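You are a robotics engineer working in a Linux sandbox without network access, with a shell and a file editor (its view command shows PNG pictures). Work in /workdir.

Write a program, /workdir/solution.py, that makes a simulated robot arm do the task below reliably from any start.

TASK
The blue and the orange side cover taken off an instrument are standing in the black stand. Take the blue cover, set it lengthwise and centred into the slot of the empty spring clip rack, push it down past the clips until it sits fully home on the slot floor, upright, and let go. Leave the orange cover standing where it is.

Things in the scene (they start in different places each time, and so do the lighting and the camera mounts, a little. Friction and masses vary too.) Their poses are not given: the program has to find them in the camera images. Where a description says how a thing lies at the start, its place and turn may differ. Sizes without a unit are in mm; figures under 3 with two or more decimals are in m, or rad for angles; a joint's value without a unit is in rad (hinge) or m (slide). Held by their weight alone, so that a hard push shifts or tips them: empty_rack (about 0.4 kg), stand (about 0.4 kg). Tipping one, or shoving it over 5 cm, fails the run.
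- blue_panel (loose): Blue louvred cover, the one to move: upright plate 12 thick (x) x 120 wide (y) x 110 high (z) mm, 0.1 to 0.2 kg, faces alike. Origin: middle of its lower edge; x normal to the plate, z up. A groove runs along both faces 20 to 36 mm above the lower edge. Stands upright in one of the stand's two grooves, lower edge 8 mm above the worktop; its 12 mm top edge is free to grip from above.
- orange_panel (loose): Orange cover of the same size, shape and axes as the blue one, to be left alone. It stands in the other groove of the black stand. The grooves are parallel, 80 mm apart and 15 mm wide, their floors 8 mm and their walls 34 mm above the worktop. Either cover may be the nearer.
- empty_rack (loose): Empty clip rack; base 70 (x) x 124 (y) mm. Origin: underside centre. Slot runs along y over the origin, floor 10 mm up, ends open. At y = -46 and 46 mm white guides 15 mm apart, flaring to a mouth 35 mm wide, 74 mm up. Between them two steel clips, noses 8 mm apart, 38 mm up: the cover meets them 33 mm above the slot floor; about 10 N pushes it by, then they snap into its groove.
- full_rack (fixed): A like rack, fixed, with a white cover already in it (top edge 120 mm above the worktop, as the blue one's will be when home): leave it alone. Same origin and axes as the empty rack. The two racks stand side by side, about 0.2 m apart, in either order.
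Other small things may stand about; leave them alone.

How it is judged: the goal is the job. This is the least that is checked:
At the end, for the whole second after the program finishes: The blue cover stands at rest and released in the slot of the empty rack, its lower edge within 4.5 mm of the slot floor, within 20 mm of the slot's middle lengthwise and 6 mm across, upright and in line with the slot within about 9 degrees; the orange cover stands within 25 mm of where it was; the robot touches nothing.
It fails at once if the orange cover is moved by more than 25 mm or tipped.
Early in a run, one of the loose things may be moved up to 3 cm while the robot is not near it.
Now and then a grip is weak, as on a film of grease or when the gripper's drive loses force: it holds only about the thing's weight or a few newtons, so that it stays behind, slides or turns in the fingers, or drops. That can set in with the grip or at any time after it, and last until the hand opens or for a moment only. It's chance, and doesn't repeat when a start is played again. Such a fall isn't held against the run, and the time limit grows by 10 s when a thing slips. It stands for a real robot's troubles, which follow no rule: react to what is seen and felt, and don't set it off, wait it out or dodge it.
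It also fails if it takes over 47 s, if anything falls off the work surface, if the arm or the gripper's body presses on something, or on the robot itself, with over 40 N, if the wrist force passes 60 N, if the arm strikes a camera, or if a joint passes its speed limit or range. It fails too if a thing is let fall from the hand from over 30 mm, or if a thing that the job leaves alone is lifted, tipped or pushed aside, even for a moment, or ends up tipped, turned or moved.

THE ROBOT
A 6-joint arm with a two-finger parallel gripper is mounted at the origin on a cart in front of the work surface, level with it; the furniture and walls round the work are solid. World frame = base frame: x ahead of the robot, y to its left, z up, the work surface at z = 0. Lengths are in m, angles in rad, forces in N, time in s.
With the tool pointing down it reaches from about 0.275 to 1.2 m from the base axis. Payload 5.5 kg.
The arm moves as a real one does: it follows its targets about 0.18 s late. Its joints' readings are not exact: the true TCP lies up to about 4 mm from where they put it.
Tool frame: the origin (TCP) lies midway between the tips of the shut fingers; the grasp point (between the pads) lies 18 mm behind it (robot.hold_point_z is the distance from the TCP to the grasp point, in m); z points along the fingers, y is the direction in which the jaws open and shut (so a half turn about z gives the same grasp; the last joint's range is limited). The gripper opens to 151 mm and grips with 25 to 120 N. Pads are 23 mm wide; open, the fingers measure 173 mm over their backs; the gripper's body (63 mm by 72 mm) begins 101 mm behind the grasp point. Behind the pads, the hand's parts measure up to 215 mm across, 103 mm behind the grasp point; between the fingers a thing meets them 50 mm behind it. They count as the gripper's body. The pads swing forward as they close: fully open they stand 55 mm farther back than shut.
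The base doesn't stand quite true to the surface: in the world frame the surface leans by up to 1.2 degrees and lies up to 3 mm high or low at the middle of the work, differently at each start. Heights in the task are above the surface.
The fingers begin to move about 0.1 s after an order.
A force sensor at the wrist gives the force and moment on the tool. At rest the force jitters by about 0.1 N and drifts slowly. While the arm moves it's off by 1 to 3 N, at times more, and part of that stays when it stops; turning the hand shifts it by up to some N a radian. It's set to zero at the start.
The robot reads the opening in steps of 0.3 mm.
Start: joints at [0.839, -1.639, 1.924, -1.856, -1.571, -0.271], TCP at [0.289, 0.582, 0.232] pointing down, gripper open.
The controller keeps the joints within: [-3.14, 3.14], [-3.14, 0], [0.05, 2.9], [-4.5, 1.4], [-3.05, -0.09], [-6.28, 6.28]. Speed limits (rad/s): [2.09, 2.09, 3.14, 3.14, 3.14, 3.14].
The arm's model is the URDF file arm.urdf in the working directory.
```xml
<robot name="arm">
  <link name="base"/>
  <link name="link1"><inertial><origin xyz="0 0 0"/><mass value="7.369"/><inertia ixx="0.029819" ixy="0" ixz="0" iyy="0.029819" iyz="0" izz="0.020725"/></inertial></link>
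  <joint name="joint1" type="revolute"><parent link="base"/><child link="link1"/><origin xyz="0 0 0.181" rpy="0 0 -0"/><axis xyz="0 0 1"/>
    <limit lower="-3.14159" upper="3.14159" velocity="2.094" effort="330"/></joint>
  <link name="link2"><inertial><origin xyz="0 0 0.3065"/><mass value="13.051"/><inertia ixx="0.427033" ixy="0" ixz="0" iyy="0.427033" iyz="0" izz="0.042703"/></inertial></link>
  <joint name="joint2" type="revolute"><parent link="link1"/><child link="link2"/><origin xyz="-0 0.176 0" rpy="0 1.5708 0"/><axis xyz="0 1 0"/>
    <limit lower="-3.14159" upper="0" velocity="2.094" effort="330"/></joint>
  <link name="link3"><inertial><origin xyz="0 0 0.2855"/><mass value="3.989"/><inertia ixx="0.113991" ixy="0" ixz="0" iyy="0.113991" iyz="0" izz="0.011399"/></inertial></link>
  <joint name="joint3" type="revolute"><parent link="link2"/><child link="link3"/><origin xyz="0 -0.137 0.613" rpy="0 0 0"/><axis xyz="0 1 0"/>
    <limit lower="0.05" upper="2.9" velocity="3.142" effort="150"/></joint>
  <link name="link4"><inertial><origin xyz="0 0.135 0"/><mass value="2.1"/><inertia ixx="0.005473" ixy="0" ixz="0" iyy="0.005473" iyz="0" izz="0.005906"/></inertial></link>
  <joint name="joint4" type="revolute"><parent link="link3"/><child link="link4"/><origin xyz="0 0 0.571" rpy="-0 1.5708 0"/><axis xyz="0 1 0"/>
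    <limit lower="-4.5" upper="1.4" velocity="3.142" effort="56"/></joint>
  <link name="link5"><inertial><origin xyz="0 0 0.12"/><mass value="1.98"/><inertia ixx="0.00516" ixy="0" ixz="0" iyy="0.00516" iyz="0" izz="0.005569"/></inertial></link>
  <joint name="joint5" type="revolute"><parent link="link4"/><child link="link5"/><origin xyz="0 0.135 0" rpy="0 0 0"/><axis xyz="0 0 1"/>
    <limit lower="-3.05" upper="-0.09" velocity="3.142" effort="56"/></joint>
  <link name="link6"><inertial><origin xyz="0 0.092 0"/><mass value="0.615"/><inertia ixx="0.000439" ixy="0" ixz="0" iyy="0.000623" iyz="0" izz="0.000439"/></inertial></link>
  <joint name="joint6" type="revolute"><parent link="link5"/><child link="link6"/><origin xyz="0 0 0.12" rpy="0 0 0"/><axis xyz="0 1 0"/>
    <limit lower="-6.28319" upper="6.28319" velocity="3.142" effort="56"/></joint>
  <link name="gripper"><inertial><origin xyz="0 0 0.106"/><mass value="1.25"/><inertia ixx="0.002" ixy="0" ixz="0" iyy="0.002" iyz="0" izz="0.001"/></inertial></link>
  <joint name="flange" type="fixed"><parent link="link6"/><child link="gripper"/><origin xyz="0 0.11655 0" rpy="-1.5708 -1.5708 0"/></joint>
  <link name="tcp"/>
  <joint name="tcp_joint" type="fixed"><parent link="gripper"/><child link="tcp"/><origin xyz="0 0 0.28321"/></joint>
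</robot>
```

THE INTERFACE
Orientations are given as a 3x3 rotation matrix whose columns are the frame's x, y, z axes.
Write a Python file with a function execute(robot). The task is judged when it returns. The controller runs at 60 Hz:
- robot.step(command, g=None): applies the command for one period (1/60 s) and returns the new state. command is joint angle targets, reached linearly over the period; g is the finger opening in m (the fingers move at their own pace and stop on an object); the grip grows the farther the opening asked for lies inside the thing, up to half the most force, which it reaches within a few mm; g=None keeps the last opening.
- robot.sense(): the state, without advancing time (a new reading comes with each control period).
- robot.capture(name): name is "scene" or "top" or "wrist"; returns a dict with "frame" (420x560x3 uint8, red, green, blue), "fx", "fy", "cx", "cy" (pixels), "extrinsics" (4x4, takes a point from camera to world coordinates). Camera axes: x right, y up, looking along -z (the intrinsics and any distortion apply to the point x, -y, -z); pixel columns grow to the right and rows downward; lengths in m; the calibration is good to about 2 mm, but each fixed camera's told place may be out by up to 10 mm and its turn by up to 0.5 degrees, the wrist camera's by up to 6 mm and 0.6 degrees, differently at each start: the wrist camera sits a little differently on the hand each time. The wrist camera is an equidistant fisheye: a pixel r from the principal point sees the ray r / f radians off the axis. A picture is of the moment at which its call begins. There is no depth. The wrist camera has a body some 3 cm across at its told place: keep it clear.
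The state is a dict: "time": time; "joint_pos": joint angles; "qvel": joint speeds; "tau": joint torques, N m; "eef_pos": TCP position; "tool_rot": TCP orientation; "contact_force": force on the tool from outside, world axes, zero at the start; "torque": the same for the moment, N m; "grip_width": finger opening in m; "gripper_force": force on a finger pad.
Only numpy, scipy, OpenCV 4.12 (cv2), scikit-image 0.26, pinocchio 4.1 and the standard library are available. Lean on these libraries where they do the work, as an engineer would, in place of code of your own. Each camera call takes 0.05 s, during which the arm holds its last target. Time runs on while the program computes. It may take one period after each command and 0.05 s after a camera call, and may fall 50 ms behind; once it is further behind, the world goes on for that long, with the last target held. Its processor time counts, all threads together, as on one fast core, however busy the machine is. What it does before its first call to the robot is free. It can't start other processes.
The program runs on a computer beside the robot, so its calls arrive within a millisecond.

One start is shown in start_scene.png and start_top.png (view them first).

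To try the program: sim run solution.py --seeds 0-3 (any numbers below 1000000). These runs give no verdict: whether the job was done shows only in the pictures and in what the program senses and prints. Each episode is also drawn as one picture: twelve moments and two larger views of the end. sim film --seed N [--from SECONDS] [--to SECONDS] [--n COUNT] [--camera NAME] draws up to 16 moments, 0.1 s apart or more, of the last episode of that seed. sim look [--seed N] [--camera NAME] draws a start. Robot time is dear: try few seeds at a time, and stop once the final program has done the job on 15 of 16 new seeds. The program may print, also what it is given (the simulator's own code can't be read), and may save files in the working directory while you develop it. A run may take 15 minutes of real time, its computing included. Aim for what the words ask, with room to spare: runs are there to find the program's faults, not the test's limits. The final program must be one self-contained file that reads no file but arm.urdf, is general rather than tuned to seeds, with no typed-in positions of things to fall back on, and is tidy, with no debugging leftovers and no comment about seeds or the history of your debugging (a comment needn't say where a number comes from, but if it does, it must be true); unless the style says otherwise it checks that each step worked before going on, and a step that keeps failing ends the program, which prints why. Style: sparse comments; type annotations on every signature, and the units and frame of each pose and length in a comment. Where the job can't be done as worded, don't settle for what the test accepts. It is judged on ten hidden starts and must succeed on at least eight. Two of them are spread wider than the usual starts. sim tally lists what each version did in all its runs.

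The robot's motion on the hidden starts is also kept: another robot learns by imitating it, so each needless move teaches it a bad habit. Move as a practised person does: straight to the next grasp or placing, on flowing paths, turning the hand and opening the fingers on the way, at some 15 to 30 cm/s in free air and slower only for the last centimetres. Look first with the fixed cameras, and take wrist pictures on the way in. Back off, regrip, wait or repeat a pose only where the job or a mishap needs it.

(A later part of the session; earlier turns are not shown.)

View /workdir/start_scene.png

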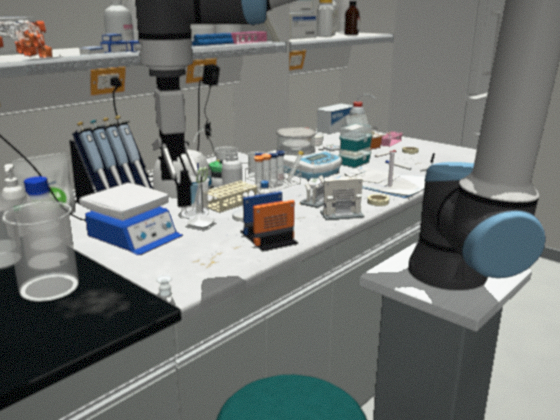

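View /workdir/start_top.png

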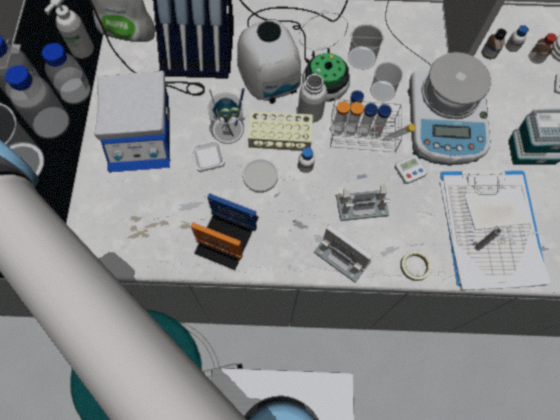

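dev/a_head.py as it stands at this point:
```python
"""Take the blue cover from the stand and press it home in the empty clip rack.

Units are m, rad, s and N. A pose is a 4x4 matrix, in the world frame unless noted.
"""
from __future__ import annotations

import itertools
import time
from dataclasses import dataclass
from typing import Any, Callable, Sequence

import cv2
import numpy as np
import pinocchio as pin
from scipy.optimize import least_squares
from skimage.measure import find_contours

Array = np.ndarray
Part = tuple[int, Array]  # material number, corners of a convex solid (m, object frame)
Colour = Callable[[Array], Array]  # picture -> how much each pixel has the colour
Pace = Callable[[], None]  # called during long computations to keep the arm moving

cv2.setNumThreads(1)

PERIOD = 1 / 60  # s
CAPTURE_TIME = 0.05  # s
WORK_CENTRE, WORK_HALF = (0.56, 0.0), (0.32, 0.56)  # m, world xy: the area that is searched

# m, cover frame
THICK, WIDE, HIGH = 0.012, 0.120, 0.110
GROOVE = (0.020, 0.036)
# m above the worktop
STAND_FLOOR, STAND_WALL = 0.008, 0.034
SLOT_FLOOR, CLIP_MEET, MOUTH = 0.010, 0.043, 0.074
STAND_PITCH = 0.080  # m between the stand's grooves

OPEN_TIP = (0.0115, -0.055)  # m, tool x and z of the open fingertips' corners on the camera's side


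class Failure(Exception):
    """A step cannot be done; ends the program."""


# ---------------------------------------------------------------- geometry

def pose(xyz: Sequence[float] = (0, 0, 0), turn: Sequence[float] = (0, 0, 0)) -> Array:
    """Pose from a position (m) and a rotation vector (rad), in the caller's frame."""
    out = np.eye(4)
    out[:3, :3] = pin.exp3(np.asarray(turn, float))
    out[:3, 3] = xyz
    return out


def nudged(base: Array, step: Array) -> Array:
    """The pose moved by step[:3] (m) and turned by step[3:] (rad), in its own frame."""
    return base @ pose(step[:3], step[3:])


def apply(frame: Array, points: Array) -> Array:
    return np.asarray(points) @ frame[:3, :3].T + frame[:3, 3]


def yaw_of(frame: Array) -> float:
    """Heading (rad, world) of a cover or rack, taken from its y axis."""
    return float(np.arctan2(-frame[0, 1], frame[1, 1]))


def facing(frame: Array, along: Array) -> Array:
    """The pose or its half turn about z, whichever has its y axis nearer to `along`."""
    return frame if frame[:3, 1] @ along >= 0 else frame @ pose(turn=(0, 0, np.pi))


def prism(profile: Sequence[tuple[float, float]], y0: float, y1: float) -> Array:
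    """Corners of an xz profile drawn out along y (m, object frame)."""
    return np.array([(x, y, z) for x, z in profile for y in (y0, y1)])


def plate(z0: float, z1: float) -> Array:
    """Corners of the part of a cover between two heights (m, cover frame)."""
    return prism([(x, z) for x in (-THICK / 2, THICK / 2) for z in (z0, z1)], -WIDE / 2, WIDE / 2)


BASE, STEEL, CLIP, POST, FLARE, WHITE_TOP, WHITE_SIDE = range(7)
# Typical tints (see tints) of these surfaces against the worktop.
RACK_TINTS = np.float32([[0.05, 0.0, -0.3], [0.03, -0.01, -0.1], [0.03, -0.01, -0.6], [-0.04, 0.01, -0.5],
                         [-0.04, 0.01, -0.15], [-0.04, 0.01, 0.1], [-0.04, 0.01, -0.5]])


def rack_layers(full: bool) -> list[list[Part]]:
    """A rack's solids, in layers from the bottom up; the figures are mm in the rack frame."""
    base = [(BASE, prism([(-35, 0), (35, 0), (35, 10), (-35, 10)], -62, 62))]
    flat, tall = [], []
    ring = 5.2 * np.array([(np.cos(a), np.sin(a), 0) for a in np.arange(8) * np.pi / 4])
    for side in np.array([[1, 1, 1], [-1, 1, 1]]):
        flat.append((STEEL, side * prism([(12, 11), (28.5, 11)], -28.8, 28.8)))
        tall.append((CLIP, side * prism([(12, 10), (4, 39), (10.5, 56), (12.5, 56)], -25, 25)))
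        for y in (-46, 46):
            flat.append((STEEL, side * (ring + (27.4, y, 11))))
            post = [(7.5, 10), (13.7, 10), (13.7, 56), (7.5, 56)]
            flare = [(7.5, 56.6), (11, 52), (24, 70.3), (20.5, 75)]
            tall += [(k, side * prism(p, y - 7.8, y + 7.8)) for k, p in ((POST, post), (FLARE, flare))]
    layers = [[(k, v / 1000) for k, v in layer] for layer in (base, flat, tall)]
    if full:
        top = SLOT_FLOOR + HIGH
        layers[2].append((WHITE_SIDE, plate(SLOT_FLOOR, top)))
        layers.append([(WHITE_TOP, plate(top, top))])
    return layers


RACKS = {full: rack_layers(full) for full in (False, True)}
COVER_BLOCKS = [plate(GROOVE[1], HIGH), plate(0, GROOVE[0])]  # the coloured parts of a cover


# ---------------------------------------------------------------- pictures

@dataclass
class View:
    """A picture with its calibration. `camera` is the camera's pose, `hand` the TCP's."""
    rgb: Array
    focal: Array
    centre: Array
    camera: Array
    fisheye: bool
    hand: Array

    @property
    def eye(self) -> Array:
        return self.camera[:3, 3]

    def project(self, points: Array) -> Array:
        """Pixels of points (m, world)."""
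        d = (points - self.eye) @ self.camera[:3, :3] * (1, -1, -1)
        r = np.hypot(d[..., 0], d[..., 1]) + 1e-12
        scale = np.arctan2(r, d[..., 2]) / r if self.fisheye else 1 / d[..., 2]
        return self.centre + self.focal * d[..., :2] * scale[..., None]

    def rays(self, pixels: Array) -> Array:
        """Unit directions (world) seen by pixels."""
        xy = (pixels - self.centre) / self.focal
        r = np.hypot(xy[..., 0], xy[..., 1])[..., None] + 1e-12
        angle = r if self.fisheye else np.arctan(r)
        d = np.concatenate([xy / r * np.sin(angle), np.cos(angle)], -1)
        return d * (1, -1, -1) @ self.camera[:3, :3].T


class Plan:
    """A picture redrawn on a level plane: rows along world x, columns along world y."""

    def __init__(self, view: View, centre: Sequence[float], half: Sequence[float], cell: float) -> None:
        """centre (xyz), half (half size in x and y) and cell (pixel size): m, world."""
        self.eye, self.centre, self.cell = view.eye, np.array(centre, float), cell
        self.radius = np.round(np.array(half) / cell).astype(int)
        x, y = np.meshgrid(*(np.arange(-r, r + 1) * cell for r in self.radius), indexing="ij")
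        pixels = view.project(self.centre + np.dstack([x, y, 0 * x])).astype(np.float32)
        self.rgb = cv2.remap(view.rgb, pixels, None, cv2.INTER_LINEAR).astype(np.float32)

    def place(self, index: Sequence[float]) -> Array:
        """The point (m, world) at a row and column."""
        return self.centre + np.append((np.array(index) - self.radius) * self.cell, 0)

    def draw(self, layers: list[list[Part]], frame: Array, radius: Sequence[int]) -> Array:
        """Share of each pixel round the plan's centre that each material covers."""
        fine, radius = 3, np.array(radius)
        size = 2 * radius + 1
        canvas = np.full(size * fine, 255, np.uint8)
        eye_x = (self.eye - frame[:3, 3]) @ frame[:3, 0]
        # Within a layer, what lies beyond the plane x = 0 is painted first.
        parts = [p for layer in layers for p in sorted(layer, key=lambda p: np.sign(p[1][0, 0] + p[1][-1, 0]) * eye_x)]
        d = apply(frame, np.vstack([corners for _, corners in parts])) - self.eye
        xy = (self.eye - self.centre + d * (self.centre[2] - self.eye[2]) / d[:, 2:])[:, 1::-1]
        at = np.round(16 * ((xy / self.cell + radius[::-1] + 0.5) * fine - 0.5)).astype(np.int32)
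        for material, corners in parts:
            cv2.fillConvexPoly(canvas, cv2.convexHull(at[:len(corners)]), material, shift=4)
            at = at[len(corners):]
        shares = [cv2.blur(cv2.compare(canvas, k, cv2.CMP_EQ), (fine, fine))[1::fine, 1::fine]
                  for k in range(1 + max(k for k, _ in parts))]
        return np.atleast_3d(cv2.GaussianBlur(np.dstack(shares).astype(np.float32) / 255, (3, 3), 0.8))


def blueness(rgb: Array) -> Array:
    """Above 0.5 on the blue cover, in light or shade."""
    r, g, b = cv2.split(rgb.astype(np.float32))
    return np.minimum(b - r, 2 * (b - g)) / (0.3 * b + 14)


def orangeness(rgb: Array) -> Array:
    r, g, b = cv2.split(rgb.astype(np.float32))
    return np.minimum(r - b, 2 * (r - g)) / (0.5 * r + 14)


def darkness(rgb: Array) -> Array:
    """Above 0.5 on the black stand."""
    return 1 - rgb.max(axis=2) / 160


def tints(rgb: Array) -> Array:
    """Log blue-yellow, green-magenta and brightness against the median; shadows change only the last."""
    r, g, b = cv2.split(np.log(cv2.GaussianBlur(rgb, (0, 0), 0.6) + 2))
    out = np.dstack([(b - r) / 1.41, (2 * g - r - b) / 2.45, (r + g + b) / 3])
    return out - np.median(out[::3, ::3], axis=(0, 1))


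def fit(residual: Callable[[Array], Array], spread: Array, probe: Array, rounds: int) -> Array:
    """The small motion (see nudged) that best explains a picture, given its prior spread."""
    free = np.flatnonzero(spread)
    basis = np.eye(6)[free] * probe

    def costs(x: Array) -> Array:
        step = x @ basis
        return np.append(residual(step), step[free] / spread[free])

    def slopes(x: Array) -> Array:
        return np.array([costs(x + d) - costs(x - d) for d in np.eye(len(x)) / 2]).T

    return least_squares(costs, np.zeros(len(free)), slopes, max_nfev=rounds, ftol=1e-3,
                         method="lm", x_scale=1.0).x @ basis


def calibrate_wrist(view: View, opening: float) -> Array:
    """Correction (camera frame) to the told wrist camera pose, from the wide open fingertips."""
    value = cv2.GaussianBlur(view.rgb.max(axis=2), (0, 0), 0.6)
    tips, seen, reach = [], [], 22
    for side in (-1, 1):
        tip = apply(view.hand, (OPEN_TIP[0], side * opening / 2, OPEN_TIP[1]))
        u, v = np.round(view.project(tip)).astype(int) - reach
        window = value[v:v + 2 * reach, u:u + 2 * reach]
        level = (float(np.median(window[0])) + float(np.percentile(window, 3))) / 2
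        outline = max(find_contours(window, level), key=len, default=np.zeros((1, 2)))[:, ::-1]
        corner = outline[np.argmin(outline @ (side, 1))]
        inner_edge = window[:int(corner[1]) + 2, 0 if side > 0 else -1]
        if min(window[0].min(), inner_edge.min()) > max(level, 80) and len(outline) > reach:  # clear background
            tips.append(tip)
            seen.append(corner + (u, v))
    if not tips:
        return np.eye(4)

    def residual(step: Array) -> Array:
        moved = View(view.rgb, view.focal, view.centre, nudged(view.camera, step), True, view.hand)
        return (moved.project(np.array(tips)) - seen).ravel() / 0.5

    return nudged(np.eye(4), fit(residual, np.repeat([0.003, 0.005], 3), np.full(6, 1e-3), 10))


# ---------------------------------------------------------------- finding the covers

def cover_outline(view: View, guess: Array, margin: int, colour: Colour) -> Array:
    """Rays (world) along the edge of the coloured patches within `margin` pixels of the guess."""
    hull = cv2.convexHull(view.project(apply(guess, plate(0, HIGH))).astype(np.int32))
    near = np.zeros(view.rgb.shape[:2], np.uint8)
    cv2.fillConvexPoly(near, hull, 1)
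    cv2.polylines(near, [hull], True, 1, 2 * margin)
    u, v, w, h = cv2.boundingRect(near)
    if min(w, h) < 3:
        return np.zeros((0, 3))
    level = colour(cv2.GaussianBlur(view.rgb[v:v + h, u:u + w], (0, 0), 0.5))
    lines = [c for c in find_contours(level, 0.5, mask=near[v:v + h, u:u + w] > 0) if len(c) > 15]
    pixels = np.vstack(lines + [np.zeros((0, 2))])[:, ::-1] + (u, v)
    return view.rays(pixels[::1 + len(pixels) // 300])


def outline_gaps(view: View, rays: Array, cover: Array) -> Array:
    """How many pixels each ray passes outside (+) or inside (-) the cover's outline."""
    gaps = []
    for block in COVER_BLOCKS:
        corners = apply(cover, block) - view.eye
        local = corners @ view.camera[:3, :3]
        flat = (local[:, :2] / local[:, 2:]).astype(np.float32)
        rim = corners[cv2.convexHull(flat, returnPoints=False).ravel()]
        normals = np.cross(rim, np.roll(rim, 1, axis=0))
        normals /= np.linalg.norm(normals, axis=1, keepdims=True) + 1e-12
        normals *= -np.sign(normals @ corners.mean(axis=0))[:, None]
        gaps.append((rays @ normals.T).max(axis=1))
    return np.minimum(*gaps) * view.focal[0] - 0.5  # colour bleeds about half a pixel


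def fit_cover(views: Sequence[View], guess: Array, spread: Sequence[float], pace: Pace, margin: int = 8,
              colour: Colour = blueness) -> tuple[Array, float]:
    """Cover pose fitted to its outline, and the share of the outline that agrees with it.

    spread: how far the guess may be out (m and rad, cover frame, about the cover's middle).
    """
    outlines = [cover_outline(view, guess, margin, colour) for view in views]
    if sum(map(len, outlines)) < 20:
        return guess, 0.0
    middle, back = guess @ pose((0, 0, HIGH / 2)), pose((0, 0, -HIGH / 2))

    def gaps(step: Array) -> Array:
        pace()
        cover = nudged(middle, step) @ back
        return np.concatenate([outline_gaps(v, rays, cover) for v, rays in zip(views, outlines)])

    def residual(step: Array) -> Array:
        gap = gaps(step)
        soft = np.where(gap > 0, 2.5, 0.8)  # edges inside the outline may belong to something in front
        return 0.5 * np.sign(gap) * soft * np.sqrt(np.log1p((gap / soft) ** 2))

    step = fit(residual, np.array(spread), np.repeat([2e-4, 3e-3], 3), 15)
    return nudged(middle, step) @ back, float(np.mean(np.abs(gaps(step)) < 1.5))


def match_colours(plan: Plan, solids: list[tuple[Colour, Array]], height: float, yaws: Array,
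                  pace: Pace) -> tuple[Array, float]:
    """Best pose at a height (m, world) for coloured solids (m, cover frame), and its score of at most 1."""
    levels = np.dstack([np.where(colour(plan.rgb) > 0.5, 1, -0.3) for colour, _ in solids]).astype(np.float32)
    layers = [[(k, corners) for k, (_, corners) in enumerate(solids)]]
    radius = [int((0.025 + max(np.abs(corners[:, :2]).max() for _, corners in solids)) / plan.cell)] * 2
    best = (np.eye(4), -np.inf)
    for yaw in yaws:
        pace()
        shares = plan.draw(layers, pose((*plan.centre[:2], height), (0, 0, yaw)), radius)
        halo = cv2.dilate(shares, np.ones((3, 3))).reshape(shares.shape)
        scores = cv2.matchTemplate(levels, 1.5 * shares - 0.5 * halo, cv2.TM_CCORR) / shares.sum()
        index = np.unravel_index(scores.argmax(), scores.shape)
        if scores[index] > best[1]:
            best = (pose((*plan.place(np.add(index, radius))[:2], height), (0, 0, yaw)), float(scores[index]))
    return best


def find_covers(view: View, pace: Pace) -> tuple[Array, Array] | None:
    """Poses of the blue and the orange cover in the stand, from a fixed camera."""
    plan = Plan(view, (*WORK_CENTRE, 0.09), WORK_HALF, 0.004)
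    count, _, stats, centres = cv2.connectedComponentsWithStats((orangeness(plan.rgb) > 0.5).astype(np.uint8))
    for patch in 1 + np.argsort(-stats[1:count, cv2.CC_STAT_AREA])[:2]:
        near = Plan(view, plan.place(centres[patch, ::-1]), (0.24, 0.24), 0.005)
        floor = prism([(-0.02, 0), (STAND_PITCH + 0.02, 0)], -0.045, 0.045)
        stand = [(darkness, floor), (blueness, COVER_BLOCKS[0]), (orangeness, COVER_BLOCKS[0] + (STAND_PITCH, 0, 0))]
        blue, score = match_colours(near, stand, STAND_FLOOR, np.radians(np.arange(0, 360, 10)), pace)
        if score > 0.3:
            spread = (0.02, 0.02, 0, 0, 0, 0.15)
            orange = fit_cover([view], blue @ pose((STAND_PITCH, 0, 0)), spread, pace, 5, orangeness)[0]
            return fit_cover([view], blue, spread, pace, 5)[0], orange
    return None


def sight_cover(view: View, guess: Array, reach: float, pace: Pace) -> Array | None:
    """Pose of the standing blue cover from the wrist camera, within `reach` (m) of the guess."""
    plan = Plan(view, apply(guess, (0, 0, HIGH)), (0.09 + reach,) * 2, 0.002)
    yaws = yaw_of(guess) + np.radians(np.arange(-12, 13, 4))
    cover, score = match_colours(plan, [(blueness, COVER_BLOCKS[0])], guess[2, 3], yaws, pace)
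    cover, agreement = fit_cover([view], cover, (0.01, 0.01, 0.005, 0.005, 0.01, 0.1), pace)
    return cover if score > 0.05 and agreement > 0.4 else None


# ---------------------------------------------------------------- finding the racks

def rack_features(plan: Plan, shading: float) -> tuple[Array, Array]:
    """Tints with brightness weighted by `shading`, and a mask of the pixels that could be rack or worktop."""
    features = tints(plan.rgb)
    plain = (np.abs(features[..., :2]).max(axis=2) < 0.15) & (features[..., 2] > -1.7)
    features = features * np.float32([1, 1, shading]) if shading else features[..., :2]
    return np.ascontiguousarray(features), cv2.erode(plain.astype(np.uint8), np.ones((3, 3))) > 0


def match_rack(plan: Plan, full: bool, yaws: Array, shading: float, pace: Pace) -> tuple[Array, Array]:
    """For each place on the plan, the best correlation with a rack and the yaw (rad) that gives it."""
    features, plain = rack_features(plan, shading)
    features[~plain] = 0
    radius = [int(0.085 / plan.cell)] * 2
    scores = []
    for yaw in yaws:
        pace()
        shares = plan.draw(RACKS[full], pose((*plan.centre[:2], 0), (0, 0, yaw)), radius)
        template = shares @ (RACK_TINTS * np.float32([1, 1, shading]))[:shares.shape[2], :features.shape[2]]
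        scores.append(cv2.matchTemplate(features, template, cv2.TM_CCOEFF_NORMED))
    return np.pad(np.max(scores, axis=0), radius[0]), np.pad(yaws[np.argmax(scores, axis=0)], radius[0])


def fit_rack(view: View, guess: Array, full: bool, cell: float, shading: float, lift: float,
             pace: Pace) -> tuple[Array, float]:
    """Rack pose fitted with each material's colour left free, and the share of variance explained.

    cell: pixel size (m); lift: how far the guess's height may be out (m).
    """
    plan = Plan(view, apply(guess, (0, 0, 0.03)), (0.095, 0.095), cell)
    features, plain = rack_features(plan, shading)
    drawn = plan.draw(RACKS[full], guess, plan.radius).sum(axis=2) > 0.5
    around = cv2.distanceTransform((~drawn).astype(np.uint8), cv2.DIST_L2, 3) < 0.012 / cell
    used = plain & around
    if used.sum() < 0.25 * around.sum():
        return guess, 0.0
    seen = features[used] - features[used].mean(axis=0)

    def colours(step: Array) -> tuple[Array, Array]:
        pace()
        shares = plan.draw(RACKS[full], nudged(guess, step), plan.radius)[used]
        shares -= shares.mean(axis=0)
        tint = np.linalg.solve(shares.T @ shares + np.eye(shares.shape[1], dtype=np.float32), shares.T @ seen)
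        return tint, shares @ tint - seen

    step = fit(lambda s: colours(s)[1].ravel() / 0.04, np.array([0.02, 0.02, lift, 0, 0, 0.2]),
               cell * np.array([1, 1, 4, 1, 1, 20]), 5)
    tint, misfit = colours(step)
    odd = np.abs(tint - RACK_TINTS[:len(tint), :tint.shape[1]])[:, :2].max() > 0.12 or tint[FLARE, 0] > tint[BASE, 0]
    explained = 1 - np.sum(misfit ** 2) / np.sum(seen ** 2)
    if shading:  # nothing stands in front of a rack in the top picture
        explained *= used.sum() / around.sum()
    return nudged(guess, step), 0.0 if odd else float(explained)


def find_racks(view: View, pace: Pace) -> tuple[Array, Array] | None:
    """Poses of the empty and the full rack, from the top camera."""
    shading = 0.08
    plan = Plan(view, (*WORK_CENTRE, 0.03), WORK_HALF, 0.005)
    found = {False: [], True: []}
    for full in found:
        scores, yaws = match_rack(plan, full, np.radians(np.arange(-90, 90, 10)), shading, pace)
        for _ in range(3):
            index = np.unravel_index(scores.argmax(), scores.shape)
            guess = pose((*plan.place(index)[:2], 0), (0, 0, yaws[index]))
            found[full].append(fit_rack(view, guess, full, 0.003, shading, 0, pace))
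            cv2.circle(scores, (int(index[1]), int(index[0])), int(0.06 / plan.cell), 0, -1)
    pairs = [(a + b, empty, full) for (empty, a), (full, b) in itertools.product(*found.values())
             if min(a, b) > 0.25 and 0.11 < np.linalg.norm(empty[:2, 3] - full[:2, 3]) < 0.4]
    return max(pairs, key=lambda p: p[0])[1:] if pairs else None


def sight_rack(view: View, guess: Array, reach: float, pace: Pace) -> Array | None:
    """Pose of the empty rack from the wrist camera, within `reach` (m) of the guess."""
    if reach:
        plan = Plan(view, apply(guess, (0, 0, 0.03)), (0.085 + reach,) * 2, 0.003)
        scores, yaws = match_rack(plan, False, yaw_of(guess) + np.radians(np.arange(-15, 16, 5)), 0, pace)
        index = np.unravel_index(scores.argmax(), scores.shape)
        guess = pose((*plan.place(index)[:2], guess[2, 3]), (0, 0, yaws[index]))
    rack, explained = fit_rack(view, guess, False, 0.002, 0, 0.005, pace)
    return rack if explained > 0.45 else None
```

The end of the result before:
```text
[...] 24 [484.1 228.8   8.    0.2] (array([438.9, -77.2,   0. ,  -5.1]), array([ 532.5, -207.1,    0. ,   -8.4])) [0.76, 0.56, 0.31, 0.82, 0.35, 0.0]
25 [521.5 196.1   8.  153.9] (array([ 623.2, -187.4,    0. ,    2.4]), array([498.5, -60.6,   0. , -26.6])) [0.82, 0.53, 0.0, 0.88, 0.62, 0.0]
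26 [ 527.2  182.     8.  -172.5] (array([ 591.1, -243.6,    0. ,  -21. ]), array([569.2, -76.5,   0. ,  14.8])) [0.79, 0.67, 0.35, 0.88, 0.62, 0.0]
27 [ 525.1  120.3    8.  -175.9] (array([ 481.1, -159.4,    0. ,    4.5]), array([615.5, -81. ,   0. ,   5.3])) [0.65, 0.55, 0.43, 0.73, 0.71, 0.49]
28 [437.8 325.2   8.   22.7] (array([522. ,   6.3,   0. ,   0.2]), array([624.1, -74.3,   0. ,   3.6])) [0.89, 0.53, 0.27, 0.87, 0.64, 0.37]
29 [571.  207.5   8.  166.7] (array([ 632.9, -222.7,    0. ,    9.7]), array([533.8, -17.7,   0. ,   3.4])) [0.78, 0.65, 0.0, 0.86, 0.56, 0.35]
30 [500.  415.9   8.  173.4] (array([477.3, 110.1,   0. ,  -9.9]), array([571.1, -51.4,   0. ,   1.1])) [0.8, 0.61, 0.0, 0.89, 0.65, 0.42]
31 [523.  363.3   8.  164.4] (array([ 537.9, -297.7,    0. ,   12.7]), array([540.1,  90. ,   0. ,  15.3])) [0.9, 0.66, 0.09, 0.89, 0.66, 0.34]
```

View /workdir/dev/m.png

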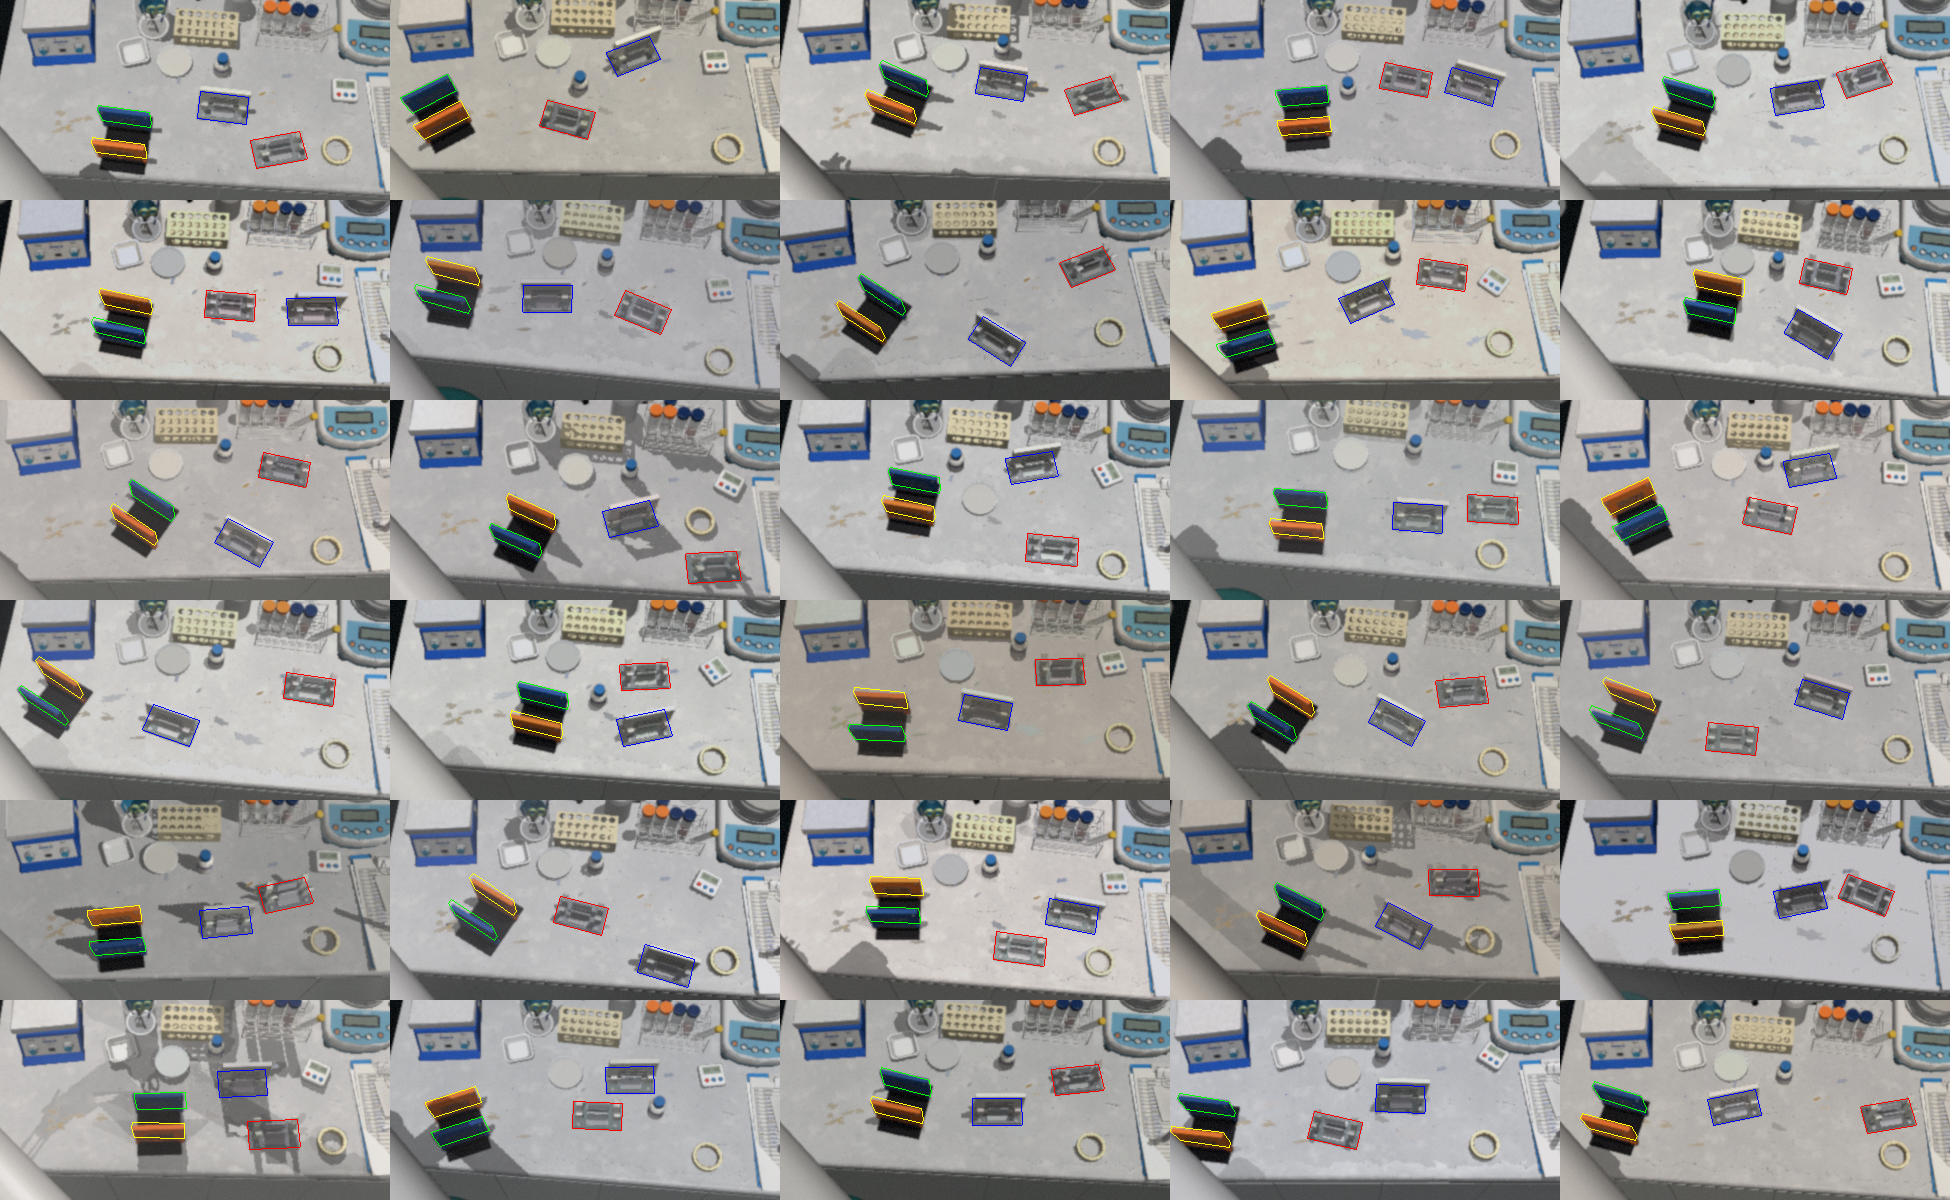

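```bash
cd /workdir; sed -i 's/if min(a, b) > 0.25 and 0.11 < np.linalg.norm(empty\[:2, 3\] - full\[:2, 3\]) < 0.4\]/if min(a, b) > 0.4 and np.linalg.norm(empty[:2, 3] - full[:2, 3]) > 0.09]/' dev/a_head.py
cat > dev/b_arm.py <<'E'


# ---------------------------------------------------------------- the arm

@dataclass
class Stroke:
    """A smooth shift (m, world) and turn (rad, world) of the hand; strokes that overlap add up."""
    shift: Array
    turn: Array
    start: float
    duration: float

    def share(self, now: float) -> float:
        """Progress from 0 to 1: cosine speed ramps with a steady part between."""
        u = min(max((now - self.start) / self.duration, 0.0), 1.0)
        ramp = min(RAMP / self.duration, 0.5)
        edge = min(u, 1 - u)
        done = (edge - ramp / np.pi * np.sin(np.pi * edge / ramp)) / 2 if edge < ramp else edge - ramp / 2
        return done / (1 - ramp) if u < 0.5 else 1 - done / (1 - ramp)


class Arm:
    """Follows overlapping strokes of the TCP and takes pictures on the way."""

    def __init__(self, robot: Any, model: pin.Model) -> None:
        self.robot, self.model, self.data = robot, model, model.createData()
        self.tcp = model.getFrameId("tcp")
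        self.state = robot.sense()
        self.joints = np.array(self.state["joint_pos"])
        self.opening: float | None = None
        self.wrist_fix = np.eye(4)  # camera frame
        self.origin = self.hand
        self.strokes: list[Stroke] = []
        self.clock = time.process_time()

    @property
    def now(self) -> float:
        return self.state["time"]

    @property
    def hand(self) -> Array:
        """Measured TCP pose."""
        out = pose(self.state["eef_pos"])
        out[:3, :3] = self.state["tool_rot"]
        return out

    @property
    def goal(self) -> Array:
        """TCP pose at the end of all strokes."""
        return self.planned(np.inf)

    @property
    def end(self) -> float:
        return max([self.now] + [s.start + s.duration for s in self.strokes])

    def planned(self, when: float) -> Array:
        out = self.origin.copy()
        for stroke in self.strokes:
            share = stroke.share(when)
            out[:3, 3] += share * stroke.shift
            out[:3, :3] = pin.exp3(share * stroke.turn) @ out[:3, :3]
        return out

    def solve(self, target: Array, joints: Array, rounds: int = 3) -> Array:
        """Joint angles near the given ones that put the TCP at a pose."""
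        for _ in range(rounds):
            jacobian = pin.computeFrameJacobian(self.model, self.data, joints, self.tcp, pin.LOCAL_WORLD_ALIGNED)
            at = pin.updateFramePlacement(self.model, self.data, self.tcp)
            error = np.append(target[:3, 3] - at.translation, pin.log3(target[:3, :3] @ at.rotation.T))
            joints = joints + np.linalg.solve(jacobian.T @ jacobian + 1e-6 * np.eye(6), jacobian.T @ error)
        return joints

    def move(self, goal: Array, start: float | None = None, duration: float | None = None) -> float:
        """Add a stroke that takes the plan's end to a TCP pose; returns the time at which it ends."""
        last = self.goal
        shift, turn = goal[:3, 3] - last[:3, 3], pin.log3(goal[:3, :3] @ last[:3, :3].T)
        if duration is None:
            steady = max(np.linalg.norm(shift) / SPEED, np.linalg.norm(turn) / TURN_SPEED)
            duration = steady + RAMP if steady > RAMP else max(2 * np.sqrt(steady * RAMP), 0.3)
        start = self.now if start is None else max(start, self.now)
        self.strokes.append(Stroke(shift, turn, start, duration))
        return start + duration

    def hold(self, at: Array) -> None:
        """Drop the plan and aim for a TCP pose at once."""
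        self.origin, self.strokes = at, []

    def step(self, lead: float = 0.0) -> None:
        wanted = self.solve(self.planned(self.now + PERIOD + lead), self.joints)
        if np.any(wanted < self.model.lowerPositionLimit + 0.02) or np.any(wanted > self.model.upperPositionLimit - 0.02):
            raise Failure("the next move is out of the arm's range")
        self.joints = wanted
        self.state = self.robot.step(self.joints, self.opening)
        self.clock = time.process_time()

    def pace(self) -> None:
        if time.process_time() - self.clock > 0.6 * PERIOD:
            self.step()

    def run(self, until: float) -> None:
        while self.now < until:
            self.step()

    def look(self, name: str = "wrist") -> View:
        self.step(CAPTURE_TIME / 2)  # the target stands still during the capture
        hand = self.hand
        shot = self.robot.capture(name)
        self.state = self.robot.sense()
        self.clock = time.process_time()
        camera = shot["extrinsics"] @ self.wrist_fix if name == "wrist" else np.array(shot["extrinsics"])
        return View(np.ascontiguousarray(shot["frame"]), np.array([shot["fx"], shot["fy"]]),
                    np.array([shot["cx"], shot["cy"]]), camera, name == "wrist", hand)
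E
cat > dev/c_job.py <<'E'

SPEED, TURN_SPEED, RAMP, LAG = 0.27, 1.2, 0.6, 0.18
GRIP_DEPTH = 0.048
TOP_GRIP = np.array([[0, 1, 0, 0], [1, 0, 0, 0], [0, 0, -1, HIGH - GRIP_DEPTH], [0, 0, 0, 1.0]])
def up(T,h): return pose((0,0,h))@T
def P(T): return None if T is None else np.r_[T[:3,3]*1e3,np.degrees(yaw_of(T))].round(1)
def D(T): return np.r_[T[:3,3]*1e3,np.degrees(pin.log3(T[:3,:3]))].round(1)
def execute(robot):
    np.set_printoptions(precision=3,suppress=True)
    arm=Arm(robot,pin.buildModelFromUrdf('arm.urdf'));pace=arm.pace
    top=arm.look('top');arm.wrist_fix=calibrate_wrist(arm.look(),arm.state['grip_width']);print('fix',D(arm.wrist_fix))
    cover,orange=find_covers(top,pace);cover=facing(cover,(0,1,0));print(arm.now,P(cover))
    above=up(cover@TOP_GRIP,GRIP_DEPTH+.02);lev=above.copy();lev[2,3]=arm.goal[2,3]
    arm.opening=.036
    t=arm.move(lev);arm.move(above,t-1,1.35)
    rack,full=find_racks(top,pace);print(arm.now,t,P(rack),P(full))
    arm.run(t-.15)
    cover=sight_cover(arm.look(),cover,.055,pace);print(arm.now,P(cover))
    t=arm.move(up(cover@TOP_GRIP,GRIP_DEPTH+.02),duration=.55);arm.run(t-.1)
    cover=sight_cover(arm.look(),cover,.01,pace);print(arm.now,P(cover))
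    arm.move(up(cover@TOP_GRIP,GRIP_DEPTH+.02),duration=.35)
    t=arm.move(cover@TOP_GRIP);arm.run(t)
    arm.opening=0;arm.run(t+.5)
    v=arm.look();held=np.linalg.inv(v.hand)@fit_cover([v],cover,(.003,.003,0,0,0,0.01),pace)[0];print('held',D(TOP_GRIP@held))
    def inhand(v):
        c,a=fit_cover([v],v.hand@held,(0,.01,.02,.2,0,0),pace,20);print(round(arm.now,2),'inhand',D(np.linalg.inv(v.hand@held)@c),round(a,2))
    H=np.linalg.inv(held)
    t0=arm.now;t=arm.move(up(arm.goal,.132));arm.run(t0+.45*(t-t0));inhand(arm.look())
    t=arm.move(up(rack,.14)@H,t0+.55*(t-t0));arm.move(up(rack,.095)@H,t-.4,.8)
    arm.run(t-.15);v=arm.look();rack=sight_rack(v,rack,.055,pace);print(arm.now,P(rack));inhand(v)
    t=arm.move(up(rack,.095)@H,duration=.55);arm.run(t-.1)
    v=arm.look();rack=sight_rack(v,rack,0,pace);print(arm.now,P(rack));inhand(v)
    arm.move(up(rack,.095)@H,duration=.35)
    t=arm.move(up(rack,.052)@H);arm.run(t)
    f0=arm.state['contact_force'][2];print('rack',rack[2,3],arm.now)
    while True:
        h=(arm.hand@held)[2,3]-rack[2,3]-SLOT_FLOOR;f=arm.state['contact_force'][2]-f0
        if (f>25 and h<.015) or f>35 or h<-.012: break
        arm.hold(up(arm.goal,-PERIOD*(.025 if h>.014 else .008)));arm.step()
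    print('stop',h,f,arm.now);arm.hold(arm.hand);inhand(arm.look());arm.run(arm.now+.2)
    arm.opening=.036;arm.run(arm.now+.35);t=arm.move(up(arm.goal,.08));arm.run(t)
    v=arm.look();print(P(sight_cover(v,up(rack,.01),.01,pace)),P(sight_rack(v,rack,0,pace)))
E
cat > dev/z_rec.py <<'E'


import pickle as _pk
_execute=execute
class _Rec:
    def __init__(s,r): s.r=r;s.log=[];s.shots=[];s.hold_point_z=r.hold_point_z;s.st=None
    def sense(s): s.st=s.r.sense();return s.st
    def step(s,q,g=None):
        if '_hook' in globals(): q,g=_hook(s,q,g)
        s.st=s.r.step(q,g);s.log.append((np.array(q),g,s.st));return s.st
    def capture(s,n):
        st=s.r.sense();c=s.r.capture(n);s.shots.append((n,st,c));return c
def execute(robot):
    r=_Rec(robot)
    try: _execute(r)
    finally:
        n=f'data/run_{int(time.time()*10)%10**7}.pkl';print(n);_pk.dump((r.shots,r.log),open(n,'wb'))
E
cat dev/a_head.py dev/b_arm.py dev/c_job.py dev/z_rec.py > dev/try.py; sim run dev/try.py --seeds 0-1
```

```text
seed 0: ran (13.37 s)
  peaks (forces smoothed over 0.04 s; joint_speed as a share of its limit): {'wrist_N': 27.21, 'joint_speed': 0.29}
  printed:
    fix [-1.7  3.2 -1.3  0.1  0.1  0. ]
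    0.35 [482.1 201.7   8.   -6.3]
    1.0 2.5299883482985024 [ 441.7 -171.3    0.    14. ] [545.  -32.5   0.   -3.9]
    2.5 [466.9 202.1   5.8  -3.1]
    3.05 [467.1 202.1   5.5  -3.4]
    held [ 0.2  0.2 -0.5 -0.   0.1 -0.3]
    4.98 inhand [ 0.   0.4 -3.7  0.4  0.   0. ] 0.56
    7.05 [ 435.9 -185.8  -11.4   15.1]
    7.07 inhand [ 0.   0.1 -4.8  0.9 -0.  -0. ] 0.57
    7.6667 [ 436.6 -185.6  -10.    15. ]
    7.68 inhand [ 0.   0.5 -5.6  1.1 -0.   0. ] 0.57
    rack -0.010032089327827662 8.3167
    stop 0.005825208130488197 26.363069702849703 10.35
    10.43 inhand [ 0.   1.1 -3.8  1.5  0.  -0. ] 0.57
    [ 437.  -186.5    2.5   15.6] [ 434.5 -185.5   -9.1   15.1]
    data/run_2222764.pkl
seed 1: stopped at 6.28 s: the program stopped with an error, or used up its computing time (6.28 s)
  peaks (forces smoothed over 0.04 s; joint_speed as a share of its limit): {'wrist_N': 9.31, 'joint_speed': 0.44}
  printed:
    Traceback (most recent call last):
      File "/workdir/dev/try.py", line 594, in execute
        try: _execute(r)
             ~~~~~~~~^^^
      File "/workdir/dev/try.py", line 568, in execute
        t=arm.move(up(rack,.095)@H,duration=.55);arm.run(t-.1)
                   ~~^^^^^^^^^^^
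      File "/workdir/dev/try.py", line 542, in up
        def up(T,h): return pose((0,0,h))@T
                            ~~~~~~~~~~~~~^~
    ValueError: matmul: Input operand 1 does not have enough dimensions (has 0, gufunc core with signature (n?,k),(k,m?)->(n?,m?) requires 1)
    fix [0. 0. 0. 0. 0. 0.]
    0.3167 [502.4 400.4   8.   30.8]
    0.9167 1.955066109163491 [467.3  71.7   0.  -14.5] [642.8 -95.1   0.   22.9]
    1.9333 [510.2 381.1   0.4  31.5]
    2.4833 [509.1 381.8   1.2  31.6]
    held [-3.6  1.4 -0.7  0.   0.1  0.1]
    4.43 inhand [ 0.   0.7 -2.2  0.7  0.  -0. ] 0.47
    6.2667 None
    6.28 inhand [ 0.   0.7 -2.9  1.1 -0.  -0. ] 0.45
    data/run_2222652.pkl
seed 0 drawn, picture: /workdir/pics/film_4_0.png
seed 1 drawn, picture: /workdir/pics/film_4_1.png
2 run
```

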